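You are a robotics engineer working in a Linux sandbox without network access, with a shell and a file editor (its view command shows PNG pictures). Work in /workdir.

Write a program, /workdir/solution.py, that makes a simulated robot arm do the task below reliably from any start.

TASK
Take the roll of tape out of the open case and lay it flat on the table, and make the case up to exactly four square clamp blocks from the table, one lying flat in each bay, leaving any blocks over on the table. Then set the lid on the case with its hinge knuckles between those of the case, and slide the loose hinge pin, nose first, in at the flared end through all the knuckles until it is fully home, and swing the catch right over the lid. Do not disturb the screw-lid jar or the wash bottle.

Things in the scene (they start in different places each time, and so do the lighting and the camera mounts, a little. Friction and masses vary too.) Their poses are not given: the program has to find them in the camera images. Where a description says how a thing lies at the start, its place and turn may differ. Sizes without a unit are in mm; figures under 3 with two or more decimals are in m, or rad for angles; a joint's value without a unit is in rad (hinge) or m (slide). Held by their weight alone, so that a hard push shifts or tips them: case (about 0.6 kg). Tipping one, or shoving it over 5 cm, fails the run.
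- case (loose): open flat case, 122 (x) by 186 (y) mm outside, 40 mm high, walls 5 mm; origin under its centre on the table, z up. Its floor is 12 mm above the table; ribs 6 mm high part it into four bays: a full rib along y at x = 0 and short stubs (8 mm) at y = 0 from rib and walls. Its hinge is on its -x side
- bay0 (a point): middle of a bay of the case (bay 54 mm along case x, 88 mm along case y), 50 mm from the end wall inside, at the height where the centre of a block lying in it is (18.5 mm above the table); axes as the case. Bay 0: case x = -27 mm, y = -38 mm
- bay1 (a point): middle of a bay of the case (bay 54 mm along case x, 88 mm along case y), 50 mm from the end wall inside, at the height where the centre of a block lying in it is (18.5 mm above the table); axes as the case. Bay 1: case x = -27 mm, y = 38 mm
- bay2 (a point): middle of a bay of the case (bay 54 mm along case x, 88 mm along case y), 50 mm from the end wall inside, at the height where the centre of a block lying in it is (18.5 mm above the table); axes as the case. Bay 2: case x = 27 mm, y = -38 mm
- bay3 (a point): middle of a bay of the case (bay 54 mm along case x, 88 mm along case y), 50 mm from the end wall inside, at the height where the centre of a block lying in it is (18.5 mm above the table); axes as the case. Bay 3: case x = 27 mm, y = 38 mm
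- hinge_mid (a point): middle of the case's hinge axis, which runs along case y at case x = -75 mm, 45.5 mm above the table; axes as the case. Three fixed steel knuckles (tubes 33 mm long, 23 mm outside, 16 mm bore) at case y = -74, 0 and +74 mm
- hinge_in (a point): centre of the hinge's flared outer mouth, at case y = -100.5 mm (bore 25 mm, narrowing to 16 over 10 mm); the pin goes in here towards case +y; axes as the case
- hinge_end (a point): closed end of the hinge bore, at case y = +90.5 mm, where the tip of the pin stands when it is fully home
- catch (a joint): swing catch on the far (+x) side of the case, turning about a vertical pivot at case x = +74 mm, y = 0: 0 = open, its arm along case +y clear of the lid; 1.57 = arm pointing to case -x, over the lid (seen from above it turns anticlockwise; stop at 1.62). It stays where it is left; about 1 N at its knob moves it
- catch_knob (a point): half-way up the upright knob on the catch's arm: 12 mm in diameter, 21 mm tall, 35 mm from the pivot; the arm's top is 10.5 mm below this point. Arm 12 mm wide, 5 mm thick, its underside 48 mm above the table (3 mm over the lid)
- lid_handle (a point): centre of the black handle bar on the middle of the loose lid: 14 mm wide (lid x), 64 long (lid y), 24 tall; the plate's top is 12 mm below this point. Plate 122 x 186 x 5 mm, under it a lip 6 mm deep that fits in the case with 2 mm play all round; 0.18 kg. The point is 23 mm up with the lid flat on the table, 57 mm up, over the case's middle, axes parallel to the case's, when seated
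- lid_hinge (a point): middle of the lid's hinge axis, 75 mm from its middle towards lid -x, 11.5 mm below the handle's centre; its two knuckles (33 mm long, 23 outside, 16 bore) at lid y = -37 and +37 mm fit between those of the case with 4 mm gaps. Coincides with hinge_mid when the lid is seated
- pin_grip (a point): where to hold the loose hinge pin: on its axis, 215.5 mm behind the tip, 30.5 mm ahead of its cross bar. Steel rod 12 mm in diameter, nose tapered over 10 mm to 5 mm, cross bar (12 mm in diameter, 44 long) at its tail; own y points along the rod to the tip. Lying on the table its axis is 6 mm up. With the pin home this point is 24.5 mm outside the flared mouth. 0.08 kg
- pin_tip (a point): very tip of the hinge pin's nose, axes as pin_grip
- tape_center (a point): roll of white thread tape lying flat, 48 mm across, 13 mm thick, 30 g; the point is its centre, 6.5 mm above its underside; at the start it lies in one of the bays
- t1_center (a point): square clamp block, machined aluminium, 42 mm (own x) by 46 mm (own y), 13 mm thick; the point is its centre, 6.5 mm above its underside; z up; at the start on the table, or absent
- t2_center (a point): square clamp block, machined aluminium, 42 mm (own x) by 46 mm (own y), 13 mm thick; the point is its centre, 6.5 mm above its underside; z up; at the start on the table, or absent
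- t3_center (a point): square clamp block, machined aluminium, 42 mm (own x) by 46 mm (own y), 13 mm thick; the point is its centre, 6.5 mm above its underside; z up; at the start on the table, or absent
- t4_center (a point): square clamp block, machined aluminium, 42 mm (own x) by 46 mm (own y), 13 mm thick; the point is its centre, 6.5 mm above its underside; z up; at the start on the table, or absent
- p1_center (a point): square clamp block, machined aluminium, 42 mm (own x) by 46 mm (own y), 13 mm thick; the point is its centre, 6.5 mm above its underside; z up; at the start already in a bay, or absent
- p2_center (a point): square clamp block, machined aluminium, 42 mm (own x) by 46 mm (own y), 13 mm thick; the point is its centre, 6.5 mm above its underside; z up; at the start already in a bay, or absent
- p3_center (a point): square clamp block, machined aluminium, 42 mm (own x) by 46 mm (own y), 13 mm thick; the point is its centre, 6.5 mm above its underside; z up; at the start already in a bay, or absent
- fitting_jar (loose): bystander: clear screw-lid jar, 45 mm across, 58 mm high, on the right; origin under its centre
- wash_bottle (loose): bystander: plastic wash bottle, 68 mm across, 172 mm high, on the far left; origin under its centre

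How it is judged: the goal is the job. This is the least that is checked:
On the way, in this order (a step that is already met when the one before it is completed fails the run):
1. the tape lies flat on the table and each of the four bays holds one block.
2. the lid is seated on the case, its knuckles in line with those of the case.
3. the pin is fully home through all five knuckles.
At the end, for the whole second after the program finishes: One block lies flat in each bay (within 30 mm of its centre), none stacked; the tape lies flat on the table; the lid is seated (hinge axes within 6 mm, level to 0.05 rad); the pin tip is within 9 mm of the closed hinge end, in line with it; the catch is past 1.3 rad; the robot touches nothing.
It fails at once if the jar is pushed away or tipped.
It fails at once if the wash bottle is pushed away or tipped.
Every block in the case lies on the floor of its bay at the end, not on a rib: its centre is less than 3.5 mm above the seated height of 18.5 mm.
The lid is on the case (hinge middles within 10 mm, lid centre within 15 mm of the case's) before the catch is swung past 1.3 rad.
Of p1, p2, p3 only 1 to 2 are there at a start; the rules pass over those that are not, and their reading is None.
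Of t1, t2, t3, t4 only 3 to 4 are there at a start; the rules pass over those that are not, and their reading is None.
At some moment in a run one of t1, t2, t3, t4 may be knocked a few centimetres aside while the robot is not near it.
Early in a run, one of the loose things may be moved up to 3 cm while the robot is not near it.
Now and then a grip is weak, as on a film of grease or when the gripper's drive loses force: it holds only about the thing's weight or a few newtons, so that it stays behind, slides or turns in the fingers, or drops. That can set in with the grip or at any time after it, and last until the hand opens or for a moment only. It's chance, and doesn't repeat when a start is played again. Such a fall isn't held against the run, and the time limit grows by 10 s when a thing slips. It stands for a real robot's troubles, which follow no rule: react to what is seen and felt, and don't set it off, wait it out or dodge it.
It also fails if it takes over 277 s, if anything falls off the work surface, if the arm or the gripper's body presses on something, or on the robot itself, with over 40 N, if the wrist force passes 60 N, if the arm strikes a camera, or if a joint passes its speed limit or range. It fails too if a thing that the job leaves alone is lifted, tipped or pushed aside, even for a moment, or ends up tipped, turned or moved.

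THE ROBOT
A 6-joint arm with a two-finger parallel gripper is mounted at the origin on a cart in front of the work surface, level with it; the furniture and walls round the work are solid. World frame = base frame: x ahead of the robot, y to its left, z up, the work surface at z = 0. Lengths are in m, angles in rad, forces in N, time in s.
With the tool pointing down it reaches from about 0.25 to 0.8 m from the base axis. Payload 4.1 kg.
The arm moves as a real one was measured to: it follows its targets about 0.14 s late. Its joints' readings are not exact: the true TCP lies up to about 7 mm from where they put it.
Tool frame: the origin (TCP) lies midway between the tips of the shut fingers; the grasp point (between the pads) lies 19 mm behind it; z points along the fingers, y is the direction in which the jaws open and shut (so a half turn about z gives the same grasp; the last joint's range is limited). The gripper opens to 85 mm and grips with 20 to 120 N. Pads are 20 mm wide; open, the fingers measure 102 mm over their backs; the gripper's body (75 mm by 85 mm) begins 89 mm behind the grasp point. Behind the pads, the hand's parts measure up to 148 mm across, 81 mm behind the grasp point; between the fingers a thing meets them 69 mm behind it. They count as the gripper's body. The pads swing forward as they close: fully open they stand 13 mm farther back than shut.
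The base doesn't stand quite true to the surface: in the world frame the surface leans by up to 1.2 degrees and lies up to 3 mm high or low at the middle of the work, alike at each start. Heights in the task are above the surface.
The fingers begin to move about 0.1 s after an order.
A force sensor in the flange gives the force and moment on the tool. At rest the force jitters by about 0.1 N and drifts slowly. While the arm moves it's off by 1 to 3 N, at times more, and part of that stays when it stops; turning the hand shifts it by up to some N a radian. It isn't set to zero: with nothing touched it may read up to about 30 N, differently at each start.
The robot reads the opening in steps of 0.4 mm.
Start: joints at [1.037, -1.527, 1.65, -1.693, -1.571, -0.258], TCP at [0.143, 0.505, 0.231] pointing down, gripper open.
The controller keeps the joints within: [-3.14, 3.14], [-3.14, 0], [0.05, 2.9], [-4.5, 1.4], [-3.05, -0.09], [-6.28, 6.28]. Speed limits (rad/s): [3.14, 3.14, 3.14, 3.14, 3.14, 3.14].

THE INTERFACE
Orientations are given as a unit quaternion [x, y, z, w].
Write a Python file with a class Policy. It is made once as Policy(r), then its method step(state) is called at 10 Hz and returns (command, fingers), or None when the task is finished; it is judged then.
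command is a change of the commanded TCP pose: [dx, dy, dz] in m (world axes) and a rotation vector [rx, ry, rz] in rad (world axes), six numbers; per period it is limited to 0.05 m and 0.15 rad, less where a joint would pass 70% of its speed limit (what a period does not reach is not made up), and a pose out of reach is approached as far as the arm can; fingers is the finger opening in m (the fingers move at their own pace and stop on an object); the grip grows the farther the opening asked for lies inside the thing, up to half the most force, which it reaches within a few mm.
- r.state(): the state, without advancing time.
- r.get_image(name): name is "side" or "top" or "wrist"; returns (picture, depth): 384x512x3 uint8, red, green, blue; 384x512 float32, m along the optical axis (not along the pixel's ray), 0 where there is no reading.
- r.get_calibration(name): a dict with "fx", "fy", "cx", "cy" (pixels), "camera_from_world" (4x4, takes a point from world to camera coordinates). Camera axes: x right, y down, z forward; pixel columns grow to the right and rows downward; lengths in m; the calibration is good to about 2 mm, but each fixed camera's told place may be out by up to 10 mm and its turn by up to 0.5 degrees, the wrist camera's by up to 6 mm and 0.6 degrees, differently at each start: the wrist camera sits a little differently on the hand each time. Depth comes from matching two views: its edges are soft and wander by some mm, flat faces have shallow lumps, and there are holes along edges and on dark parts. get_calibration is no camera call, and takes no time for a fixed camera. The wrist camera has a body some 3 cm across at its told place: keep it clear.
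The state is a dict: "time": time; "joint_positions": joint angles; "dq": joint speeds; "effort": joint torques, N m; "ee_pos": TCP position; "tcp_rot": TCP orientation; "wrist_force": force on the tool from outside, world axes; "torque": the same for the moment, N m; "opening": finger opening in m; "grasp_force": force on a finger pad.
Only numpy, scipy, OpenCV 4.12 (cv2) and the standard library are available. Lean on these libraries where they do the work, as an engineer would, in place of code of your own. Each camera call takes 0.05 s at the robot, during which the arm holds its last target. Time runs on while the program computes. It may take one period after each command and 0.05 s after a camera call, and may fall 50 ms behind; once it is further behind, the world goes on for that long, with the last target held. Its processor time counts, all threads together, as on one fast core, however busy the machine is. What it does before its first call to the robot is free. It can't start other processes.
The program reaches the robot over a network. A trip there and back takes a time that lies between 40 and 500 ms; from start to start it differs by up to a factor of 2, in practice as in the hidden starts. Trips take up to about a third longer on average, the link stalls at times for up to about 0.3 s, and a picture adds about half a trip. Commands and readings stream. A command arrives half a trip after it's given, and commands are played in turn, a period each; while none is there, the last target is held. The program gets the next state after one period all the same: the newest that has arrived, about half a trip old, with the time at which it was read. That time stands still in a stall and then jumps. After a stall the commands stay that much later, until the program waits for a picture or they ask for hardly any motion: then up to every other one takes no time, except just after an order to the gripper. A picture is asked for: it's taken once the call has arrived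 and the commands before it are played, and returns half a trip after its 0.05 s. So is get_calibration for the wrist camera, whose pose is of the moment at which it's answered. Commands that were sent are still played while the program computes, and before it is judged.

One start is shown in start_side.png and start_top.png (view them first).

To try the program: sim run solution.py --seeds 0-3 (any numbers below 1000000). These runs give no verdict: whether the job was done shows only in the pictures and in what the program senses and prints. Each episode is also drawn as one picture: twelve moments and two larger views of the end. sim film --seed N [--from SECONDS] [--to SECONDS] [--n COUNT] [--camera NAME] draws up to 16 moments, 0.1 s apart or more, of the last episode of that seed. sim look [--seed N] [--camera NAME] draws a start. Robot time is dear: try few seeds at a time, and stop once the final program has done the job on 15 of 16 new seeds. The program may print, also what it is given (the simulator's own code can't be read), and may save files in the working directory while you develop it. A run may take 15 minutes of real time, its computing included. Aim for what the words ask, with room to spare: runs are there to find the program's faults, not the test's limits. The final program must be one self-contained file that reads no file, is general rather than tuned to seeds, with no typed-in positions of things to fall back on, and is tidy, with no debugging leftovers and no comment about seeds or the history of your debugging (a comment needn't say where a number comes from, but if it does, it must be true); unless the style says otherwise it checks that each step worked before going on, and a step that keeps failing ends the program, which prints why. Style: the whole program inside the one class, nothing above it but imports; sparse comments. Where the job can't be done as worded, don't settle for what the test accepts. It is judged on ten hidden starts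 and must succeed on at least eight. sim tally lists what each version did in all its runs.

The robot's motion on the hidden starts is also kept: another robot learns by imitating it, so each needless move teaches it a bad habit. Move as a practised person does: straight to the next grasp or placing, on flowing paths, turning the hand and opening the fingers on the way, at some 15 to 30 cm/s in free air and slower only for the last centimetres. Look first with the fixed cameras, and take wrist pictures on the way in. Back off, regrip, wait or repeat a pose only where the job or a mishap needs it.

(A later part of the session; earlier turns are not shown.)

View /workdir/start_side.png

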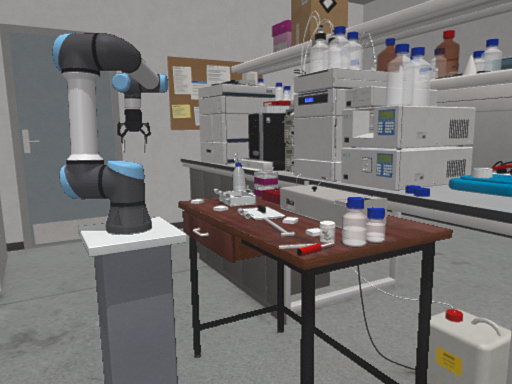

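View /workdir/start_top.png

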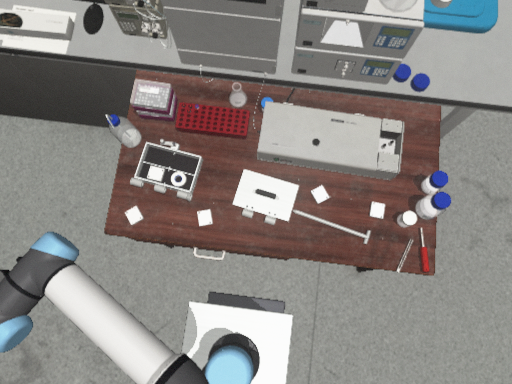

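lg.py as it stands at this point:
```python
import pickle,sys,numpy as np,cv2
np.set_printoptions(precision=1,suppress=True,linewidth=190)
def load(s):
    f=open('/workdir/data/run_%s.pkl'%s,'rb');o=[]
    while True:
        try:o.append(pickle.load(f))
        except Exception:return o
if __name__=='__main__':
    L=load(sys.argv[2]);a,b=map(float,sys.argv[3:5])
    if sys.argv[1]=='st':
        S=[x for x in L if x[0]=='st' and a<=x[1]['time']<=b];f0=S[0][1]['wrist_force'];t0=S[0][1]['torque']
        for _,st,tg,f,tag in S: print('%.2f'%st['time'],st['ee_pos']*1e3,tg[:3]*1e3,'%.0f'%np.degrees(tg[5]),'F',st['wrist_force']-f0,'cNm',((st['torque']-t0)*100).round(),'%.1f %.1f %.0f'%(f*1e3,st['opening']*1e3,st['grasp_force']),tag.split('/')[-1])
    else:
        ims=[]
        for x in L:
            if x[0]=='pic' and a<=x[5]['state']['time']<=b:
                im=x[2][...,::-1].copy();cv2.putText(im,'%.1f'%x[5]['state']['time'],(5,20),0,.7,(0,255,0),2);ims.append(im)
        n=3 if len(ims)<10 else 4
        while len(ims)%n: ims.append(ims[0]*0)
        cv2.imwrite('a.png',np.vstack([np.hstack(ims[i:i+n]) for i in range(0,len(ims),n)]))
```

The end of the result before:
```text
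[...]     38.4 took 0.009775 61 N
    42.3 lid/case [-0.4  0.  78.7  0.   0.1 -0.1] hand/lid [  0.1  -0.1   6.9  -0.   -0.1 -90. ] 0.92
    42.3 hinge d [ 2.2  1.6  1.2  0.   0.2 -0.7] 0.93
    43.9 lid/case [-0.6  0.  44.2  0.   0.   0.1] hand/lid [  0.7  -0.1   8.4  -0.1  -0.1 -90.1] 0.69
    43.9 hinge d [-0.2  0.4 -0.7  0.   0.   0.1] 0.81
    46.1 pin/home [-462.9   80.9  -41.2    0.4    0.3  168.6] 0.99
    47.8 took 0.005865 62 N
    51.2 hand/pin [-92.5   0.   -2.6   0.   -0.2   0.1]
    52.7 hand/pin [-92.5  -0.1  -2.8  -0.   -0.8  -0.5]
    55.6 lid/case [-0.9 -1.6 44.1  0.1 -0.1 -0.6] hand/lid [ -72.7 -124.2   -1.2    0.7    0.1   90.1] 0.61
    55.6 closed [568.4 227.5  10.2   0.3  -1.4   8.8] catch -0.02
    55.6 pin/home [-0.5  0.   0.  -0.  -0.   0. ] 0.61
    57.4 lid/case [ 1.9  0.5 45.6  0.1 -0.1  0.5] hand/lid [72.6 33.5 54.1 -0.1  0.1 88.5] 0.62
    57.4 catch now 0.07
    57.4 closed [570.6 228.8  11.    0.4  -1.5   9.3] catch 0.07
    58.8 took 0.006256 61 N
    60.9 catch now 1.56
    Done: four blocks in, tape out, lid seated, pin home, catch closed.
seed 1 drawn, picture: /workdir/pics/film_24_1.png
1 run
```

View /workdir/pics/film_24_1.png

```bash
cd /workdir; cat > fz.py <<'E'
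from lg import *
import itertools
for s in sys.argv[1:]:
    S=[x for x in load(s) if x[0]=='st'];F=np.array([x[1]['wrist_force'] for x in S])
    from scipy.ndimage import median_filter
    D=F-median_filter(F,(31,1));n=np.linalg.norm(D,axis=1)
    print('seed',s)
    for k,g in itertools.groupby(range(len(S)),lambda i:n[i]>7.5):
        if k: i=max(g,key=lambda i:n[i]);print('  %.1f'%S[i][1]['time'],D[i],S[i][4])
    print('  slack at',[round(b[1]['time'],1) for a,b in zip(S,S[1:]) if a[1]['grasp_force']>30 and b[1]['grasp_force']<15 and b[3]<b[1]['opening']-.001])
E
python3 fz.py 3 1; python3 lg.py st 1 10.2 13.0;  python3 lg.py st 1 50.8 55.4 | cut -c1-150; python3 lg.py pic 1 42 62
```

View /workdir/a.png

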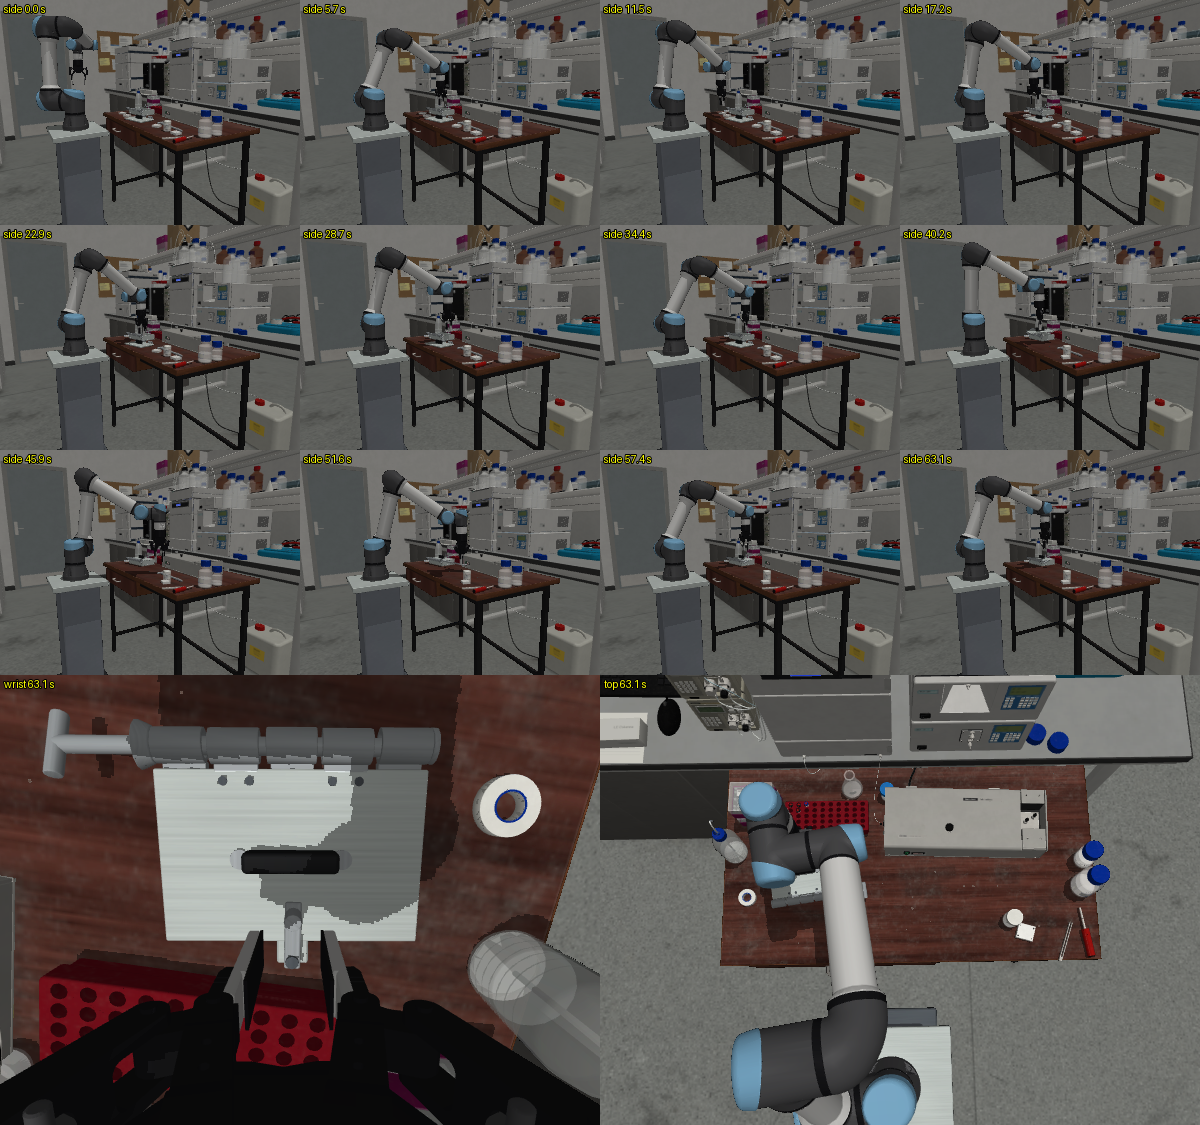

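```text
seed 3
  slack at [6.2]
seed 1
  12.7 [-2.7 -1.4 16. ] /transfer/take
  38.5 [-0.3 -0.1  7.7] /seat_lid/follow
  slack at []
10.39 [428.6 317.7  80.4] [428.8 317.3  80.1] -51 F [0. 0. 0.] cNm [0. 0. 0.] 55.0 63.0 0 lower
10.49 [428.6 317.6  80.4] [429.  316.7  79.6] -47 F [0.2 0.1 0.1] cNm [-1. -1.  1.] 55.0 61.8 0 lower
10.59 [428.6 317.5  80.3] [429.4 315.9  78.8] -40 F [ 0.3  0.1 -0.2] cNm [-0. -0.  0.] 55.0 55.1 0 lower
10.69 [428.8 317.3  80.1] [429.9 315.   78.1] -33 F [-0.6 -1.  -0. ] cNm [-1.  2. -2.] 55.0 55.1 0 lower
10.79 [429.  316.7  79.6] [430.3 314.1  77.3] -26 F [-0.7  0.4  0.4] cNm [-2.  3. -2.] 55.0 55.1 0 lower
10.89 [429.4 316.   79. ] [430.7 313.2  76.5] -19 F [-0.5 -1.1 -0.2] cNm [-2.  4. -3.] 55.0 55.1 0 lower
10.99 [429.8 315.1  78.2] [431.1 312.3  75.7] -12 F [ 0.3 -3.   0.7] cNm [-4.  4. -4.] 55.0 55.1 0 lower
11.09 [430.2 314.2  77.4] [431.6 311.4  74.9] -5 F [-1.1 -4.1  0.7] cNm [-5.  4. -8.] 55.0 55.1 0 lower
11.19 [430.6 313.3  76.7] [432.  310.5  74.1] 1 F [-0.2 -3.5  1.2] cNm [-7.  5. -9.] 55.0 55.1 0 lower
11.29 [431.1 312.5  75.9] [432.4 309.6  73.3] 8 F [ 0.8 -4.1  0.4] cNm [-9.  6. -8.] 55.0 55.1 0 lower
11.39 [431.5 311.6  75.1] [432.9 308.7  72.6] 15 F [ 2.2 -5.9 -0.7] cNm [-10.   4. -10.] 55.0 55.1 0 lower
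11.48 [431.9 310.7  74.4] [433.3 307.9  71. ] 22 F [ 2.2 -5.7 -0.4] cNm [-10.   6. -10.] 55.0 55.1 0 lower
11.59 [432.3 309.8  73.5] [433.7 307.2  66.3] 27 F [ 1.5 -6.1  0.3] cNm [-12.   6. -10.] 55.0 55.1 0 lower
11.69 [432.8 308.9  72.6] [434.1 306.8  56.7] 30 F [ 3.  -6.9 -0.8] cNm [-14.   6.  -8.] 55.0 55.1 0 lower
11.79 [433.3 308.1  70.7] [434.5 306.7  43.1] 32 F [ 5.1 -6.7  0.9] cNm [-15.   5.  -9.] 55.0 55.1 0 lower
11.89 [433.8 307.5  66.2] [434.9 306.8  29.3] 32 F [ 5.  -6.2  2.3] cNm [-17.   5.  -8.] 55.0 55.1 0 lower
11.99 [434.3 307.1  57.6] [435.1 306.8  19. ] 32 F [ 6.8 -9.   0.5] cNm [-18.   4.  -7.] 55.0 55.1 0 lower
12.09 [434.7 306.9  45.3] [435.3 306.8  13.4] 32 F [ 7.2 -7.4 -0.8] cNm [-17.   2.  -9.] 55.0 55.1 0 lower
12.19 [434.9 306.8  32.4] [435.3 306.9  11.2] 32 F [ 5.2 -6.7  1.2] cNm [-17.   4.  -7.] 55.0 55.1 0 lower
12.29 [435.  306.8  22. ] [435.3 306.9  10.7] 32 F [ 6.5 -7.8  0.7] cNm [-18.   3.  -8.] 55.0 55.1 0 lower
12.38 [435.1 306.8  15.8] [435.3 306.9  11.2] 32 F [ 6.4 -7.9 -0.6] cNm [-20.   4.  -8.] 32.0 55.1 0 take
12.49 [435.2 306.8  12.2] [435.3 306.9  11.7] 32 F [ 5.7 -7.4  1.1] cNm [-18.   4.  -9.] 32.0 55.1 0 take
12.59 [435.3 306.8  11.1] [435.3 306.9  11.7] 32 F [ 6.3 -6.8  0.9] cNm [-17.   4.  -6.] 32.0 54.3 0 take
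12.69 [435.8 307.   11.8] [435.3 306.9  11.7] 32 F [ 2.8 -8.6 15.9] cNm [-49.  89.  -7.] 32.0 41.4 61 take
12.79 [435.8 307.   12. ] [435.3 306.9  13.1] 32 F [ 6.5 -7.   4.4] cNm [ -5. -19.  -8.] 32.0 41.4 61 follow
12.89 [435.7 307.   12. ] [435.3 306.9  19. ] 32 F [ 6.8 -7.2  3.7] cNm [ -8. -19.  -8.] 32.0 41.4 61 follow
12.99 [435.4 306.9  12.1] [435.3 306.9  30.6] 32 F [ 6.3 -8.  -0.3] cNm [-19.   6. -10.] 32.0 41.4 61 follow
50.85 [ 543.8 -114.1   57.4] [ 547.6 -107.4   51.8] 100 F [0. 0. 0.] cNm [0. 0. 0.] 0.0 5.9 62 follow
50.95 [ 545.5 -111.2   56. ] [ 547.7 -107.2   51.2] 99 F [ 0.2 -0.9  0.7] cNm [ 1.  0. -2.] 0.0 5.9 62 follow
51.05 [ 546.6 -109.    54.1] [ 547.6 -106.9   51.3] 99 F [-1.5 -1.1 -0.4] cNm [ 1.  2. -3.] 0.0 5.9 62 push_pin
51.34 [ 547.6 -107.3   51.3] [ 547.3 -105.4   51.6] 99 F [-1.4 -1.6 -0.3] cNm [-1.  4. -3.] 0.0 5.9 62 push_pin
51.44 [ 547.6 -107.2   51.2] [ 546.8 -102.4   52. ] 100 F [-1.6 -1.4 -0.1] cNm [-4.  5. -3.] 0.0 5.9 62 push_pin
51.54 [ 547.5 -106.8   51.3] [546.2 -98.4  52.3] 100 F [-1.2 -2.  -0.3] cNm [-4.  5. -4.] 0.0 5.9 62 push_pin
51.64 [ 547.3 -105.5   51.5] [545.4 -94.   52.4] 100 F [-1.2 -2.1 -0.2] cNm [-6.  3. -5.] 0.0 5.9 62 push_pin
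51.74 [ 546.9 -103.    51.9] [544.7 -89.6  52.4] 100 F [-1.1 -1.6 -0.3] cNm [-6.  4. -3.] 0.0 5.9 62 push_pin
51.84 [546.3 -99.3  52.1] [544.  -85.3  52.4] 100 F [-0.5 -2.4  0.9] cNm [-3.  4. -5.] 0.0 5.9 62 push_pin
51.94 [545.6 -95.2  52.3] [543.2 -80.9  52.4] 100 F [-1.5 -1.7 -1. ] cNm [-3.  4. -4.] 0.0 5.9 62 push_pin
52.04 [544.9 -90.8  52.3] [542.5 -76.5  52.4] 100 F [-1.5 -2.2 -0.8] cNm [-4.  4. -5.] 0.0 5.9 62 push_pin
52.14 [544.1 -86.5  52.3] [541.8 -72.5  52.4] 100 F [-1.2 -2.1 -0.3] cNm [-4.  5. -3.] 0.0 5.9 62 push_pin
52.24 [543.4 -82.1  52.3] [541.4 -69.6  52.4] 100 F [-1.5 -2.3 -0.1] cNm [-20.  17.   5.] 0.0 5.9 62 push_pin
52.34 [542.6 -77.9  52.3] [541.1 -68.1  52.4] 100 F [-0.4 -3.5 -1.1] cNm [-79.  15.   8.] 0.0 5.9 62 push_pin
52.44 [541.9 -73.8  52.3] [541.1 -67.8  52.4] 100 F [-2.6 -1.  -0.9] cNm [-18.  30.  16.] 0.0 5.9 62 push_pin
52.54 [541.4 -70.7  52.3] [541.  -67.1  52.4] 100 F [-1.8 -2.3  0. ] cNm [-16.  28.  14.] 0.0 5.9 62 push_pin
52.84 [540.9 -67.9  52.3] [540.5 -64.2  52.3] 99 F [-2.  -1.9 -0.8] cNm [-18.  29.  14.] 0.0 5.9 62 push_pin
52.93 [540.9 -67.7  52.3] [539.5 -58.2  52.3] 99 F [-2.  -2.  -0.7] cNm [-21.  32.  15.] 0.0 5.9 62 push_pin
53.04 [540.7 -66.7  52.2] [538.2 -49.8  52.2] 99 F [-2.3 -1.8 -0.7] cNm [-23.  35.  18.] 0.0 5.9 62 push_pin
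53.14 [540.2 -63.7  52.2] [536.6 -40.4  52.2] 99 F [-2.5 -1.6 -0.5] cNm [-32.  40.  22.] 0.0 5.9 62 push_pin
53.24 [539.4 -58.6  52.1] [535.  -30.9  52.2] 99 F [-2.  -2.8 -1.4] cNm [-36.  37.  20.] 0.0 5.9 62 push_pin
53.33 [538.3 -51.7  52. ] [533.4 -21.4  52.2] 99 F [-2.4 -3.  -0.5] cNm [-34.  36.  20.] 0.0 5.9 62 push_pin
53.44 [536.7 -42.1  52. ] [531.9 -12.   52.2] 99 F [-2.8 -2.5 -0.9] cNm [-35.  37.  20.] 0.0 5.9 62 push_pin
53.54 [535.2 -32.8  52. ] [530.3  -2.5  52.2] 99 F [-1.9 -1.1 -1.5] cNm [-34.  36.  17.] 0.0 5.9 62 push_pin
53.64 [533.6 -23.3  52. ] [528.7   7.   52.2] 99 F [-2.2 -2.7 -1.9] cNm [-36.  37.  17.] 0.0 5.9 62 push_pin
53.74 [532.  -13.8  52. ] [527.1  16.5  52.2] 99 F [-3.4 -1.4 -1.6] cNm [-32.  36.  15.] 0.0 5.9 62 push_pin
53.83 [530.6  -5.1  52. ] [525.5  26.   52.1] 99 F [-1.6 -2.4 -1.9] cNm [-39.  35.  16.] 0.0 5.9 62 push_pin
53.94 [528.8   5.1  52. ] [524.   35.5  52.1] 99 F [-2.1 -2.9 -1.5] cNm [-29.  35.  20.] 0.0 5.9 62 push_pin
54.04 [527.3  14.7  52. ] [522.4  45.   52.1] 99 F [-2.4 -1.6 -0.8] cNm [-28.  29.  15.] 0.0 5.9 62 push_pin
54.14 [525.7  24.1  52. ] [520.8  54.5  52.1] 99 F [-2.3 -3.1 -1.3] cNm [-27.  28.  14.] 0.0 5.9 62 push_pin
54.24 [524.2  33.6  52. ] [519.2  64.   52.1] 99 F [-3.  -1.4 -0.8] cNm [-26.  28.  12.] 0.0 5.9 62 push_pin
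54.34 [522.6  43.1  52. ] [517.7  73.   52.1] 99 F [-1.8 -1.7 -1. ] cNm [-25.  26.  12.] 0.0 5.9 62 push_pin
54.44 [521.   52.6  52. ] [516.4  80.7  52.1] 99 F [-1.6 -2.4 -0.4] cNm [-23.  25.  10.] 0.0 5.9 62 push_pin
54.53 [519.6  61.2  52. ] [515.5  86.3  52.1] 99 F [-1.5 -2.5 -1.3] cNm [-23.  25.   9.] 0.0 5.9 62 push_pin
54.63 [518.1  70.2  52. ] [514.9  89.8  52.1] 99 F [-2.1 -1.8 -1.8] cNm [-17.  31.  14.] 0.0 5.9 62 push_pin
54.74 [516.6  78.7  52. ] [514.6  91.8  52.1] 99 F [-1.2 -2.  -1. ] cNm [-19.  22.   9.] 0.0 5.9 62 push_pin
54.84 [515.7  84.6  52. ] [514.4  92.8  52.1] 99 F [-1.7 -1.8 -1.2] cNm [-17.  21.   8.] 0.0 5.9 62 push_pin
54.94 [515.   88.6  52. ] [514.4  93.   52.1] 99 F [-1.6 -2.1 -1.3] cNm [-17.  19.   7.] 0.0 5.9 62 push_pin
55.04 [514.6  91.1  52. ] [514.4  93.   52.1] 99 F [-1.5 -3.4 -1. ] cNm [-68.  13.   6.] 45.9 5.9 62 release
55.14 [514.4  92.2  52. ] [514.4  93.   52.1] 99 F [-1.2 -2.4 -0.9] cNm [-52.  10.  -2.] 45.9 5.9 61 release
55.24 [514.3  92.6  51.9] [514.4  93.   52.1] 99 F [-1.6 -2.8 -2. ] cNm [-61.  19.  -1.] 45.9 6.3 56 release
55.34 [514.4  93.   52. ] [514.4  93.   52.1] 99 F [-1.  -1.4  0.4] cNm [ 2.  2. -3.] 45.9 20.3 0 release
```

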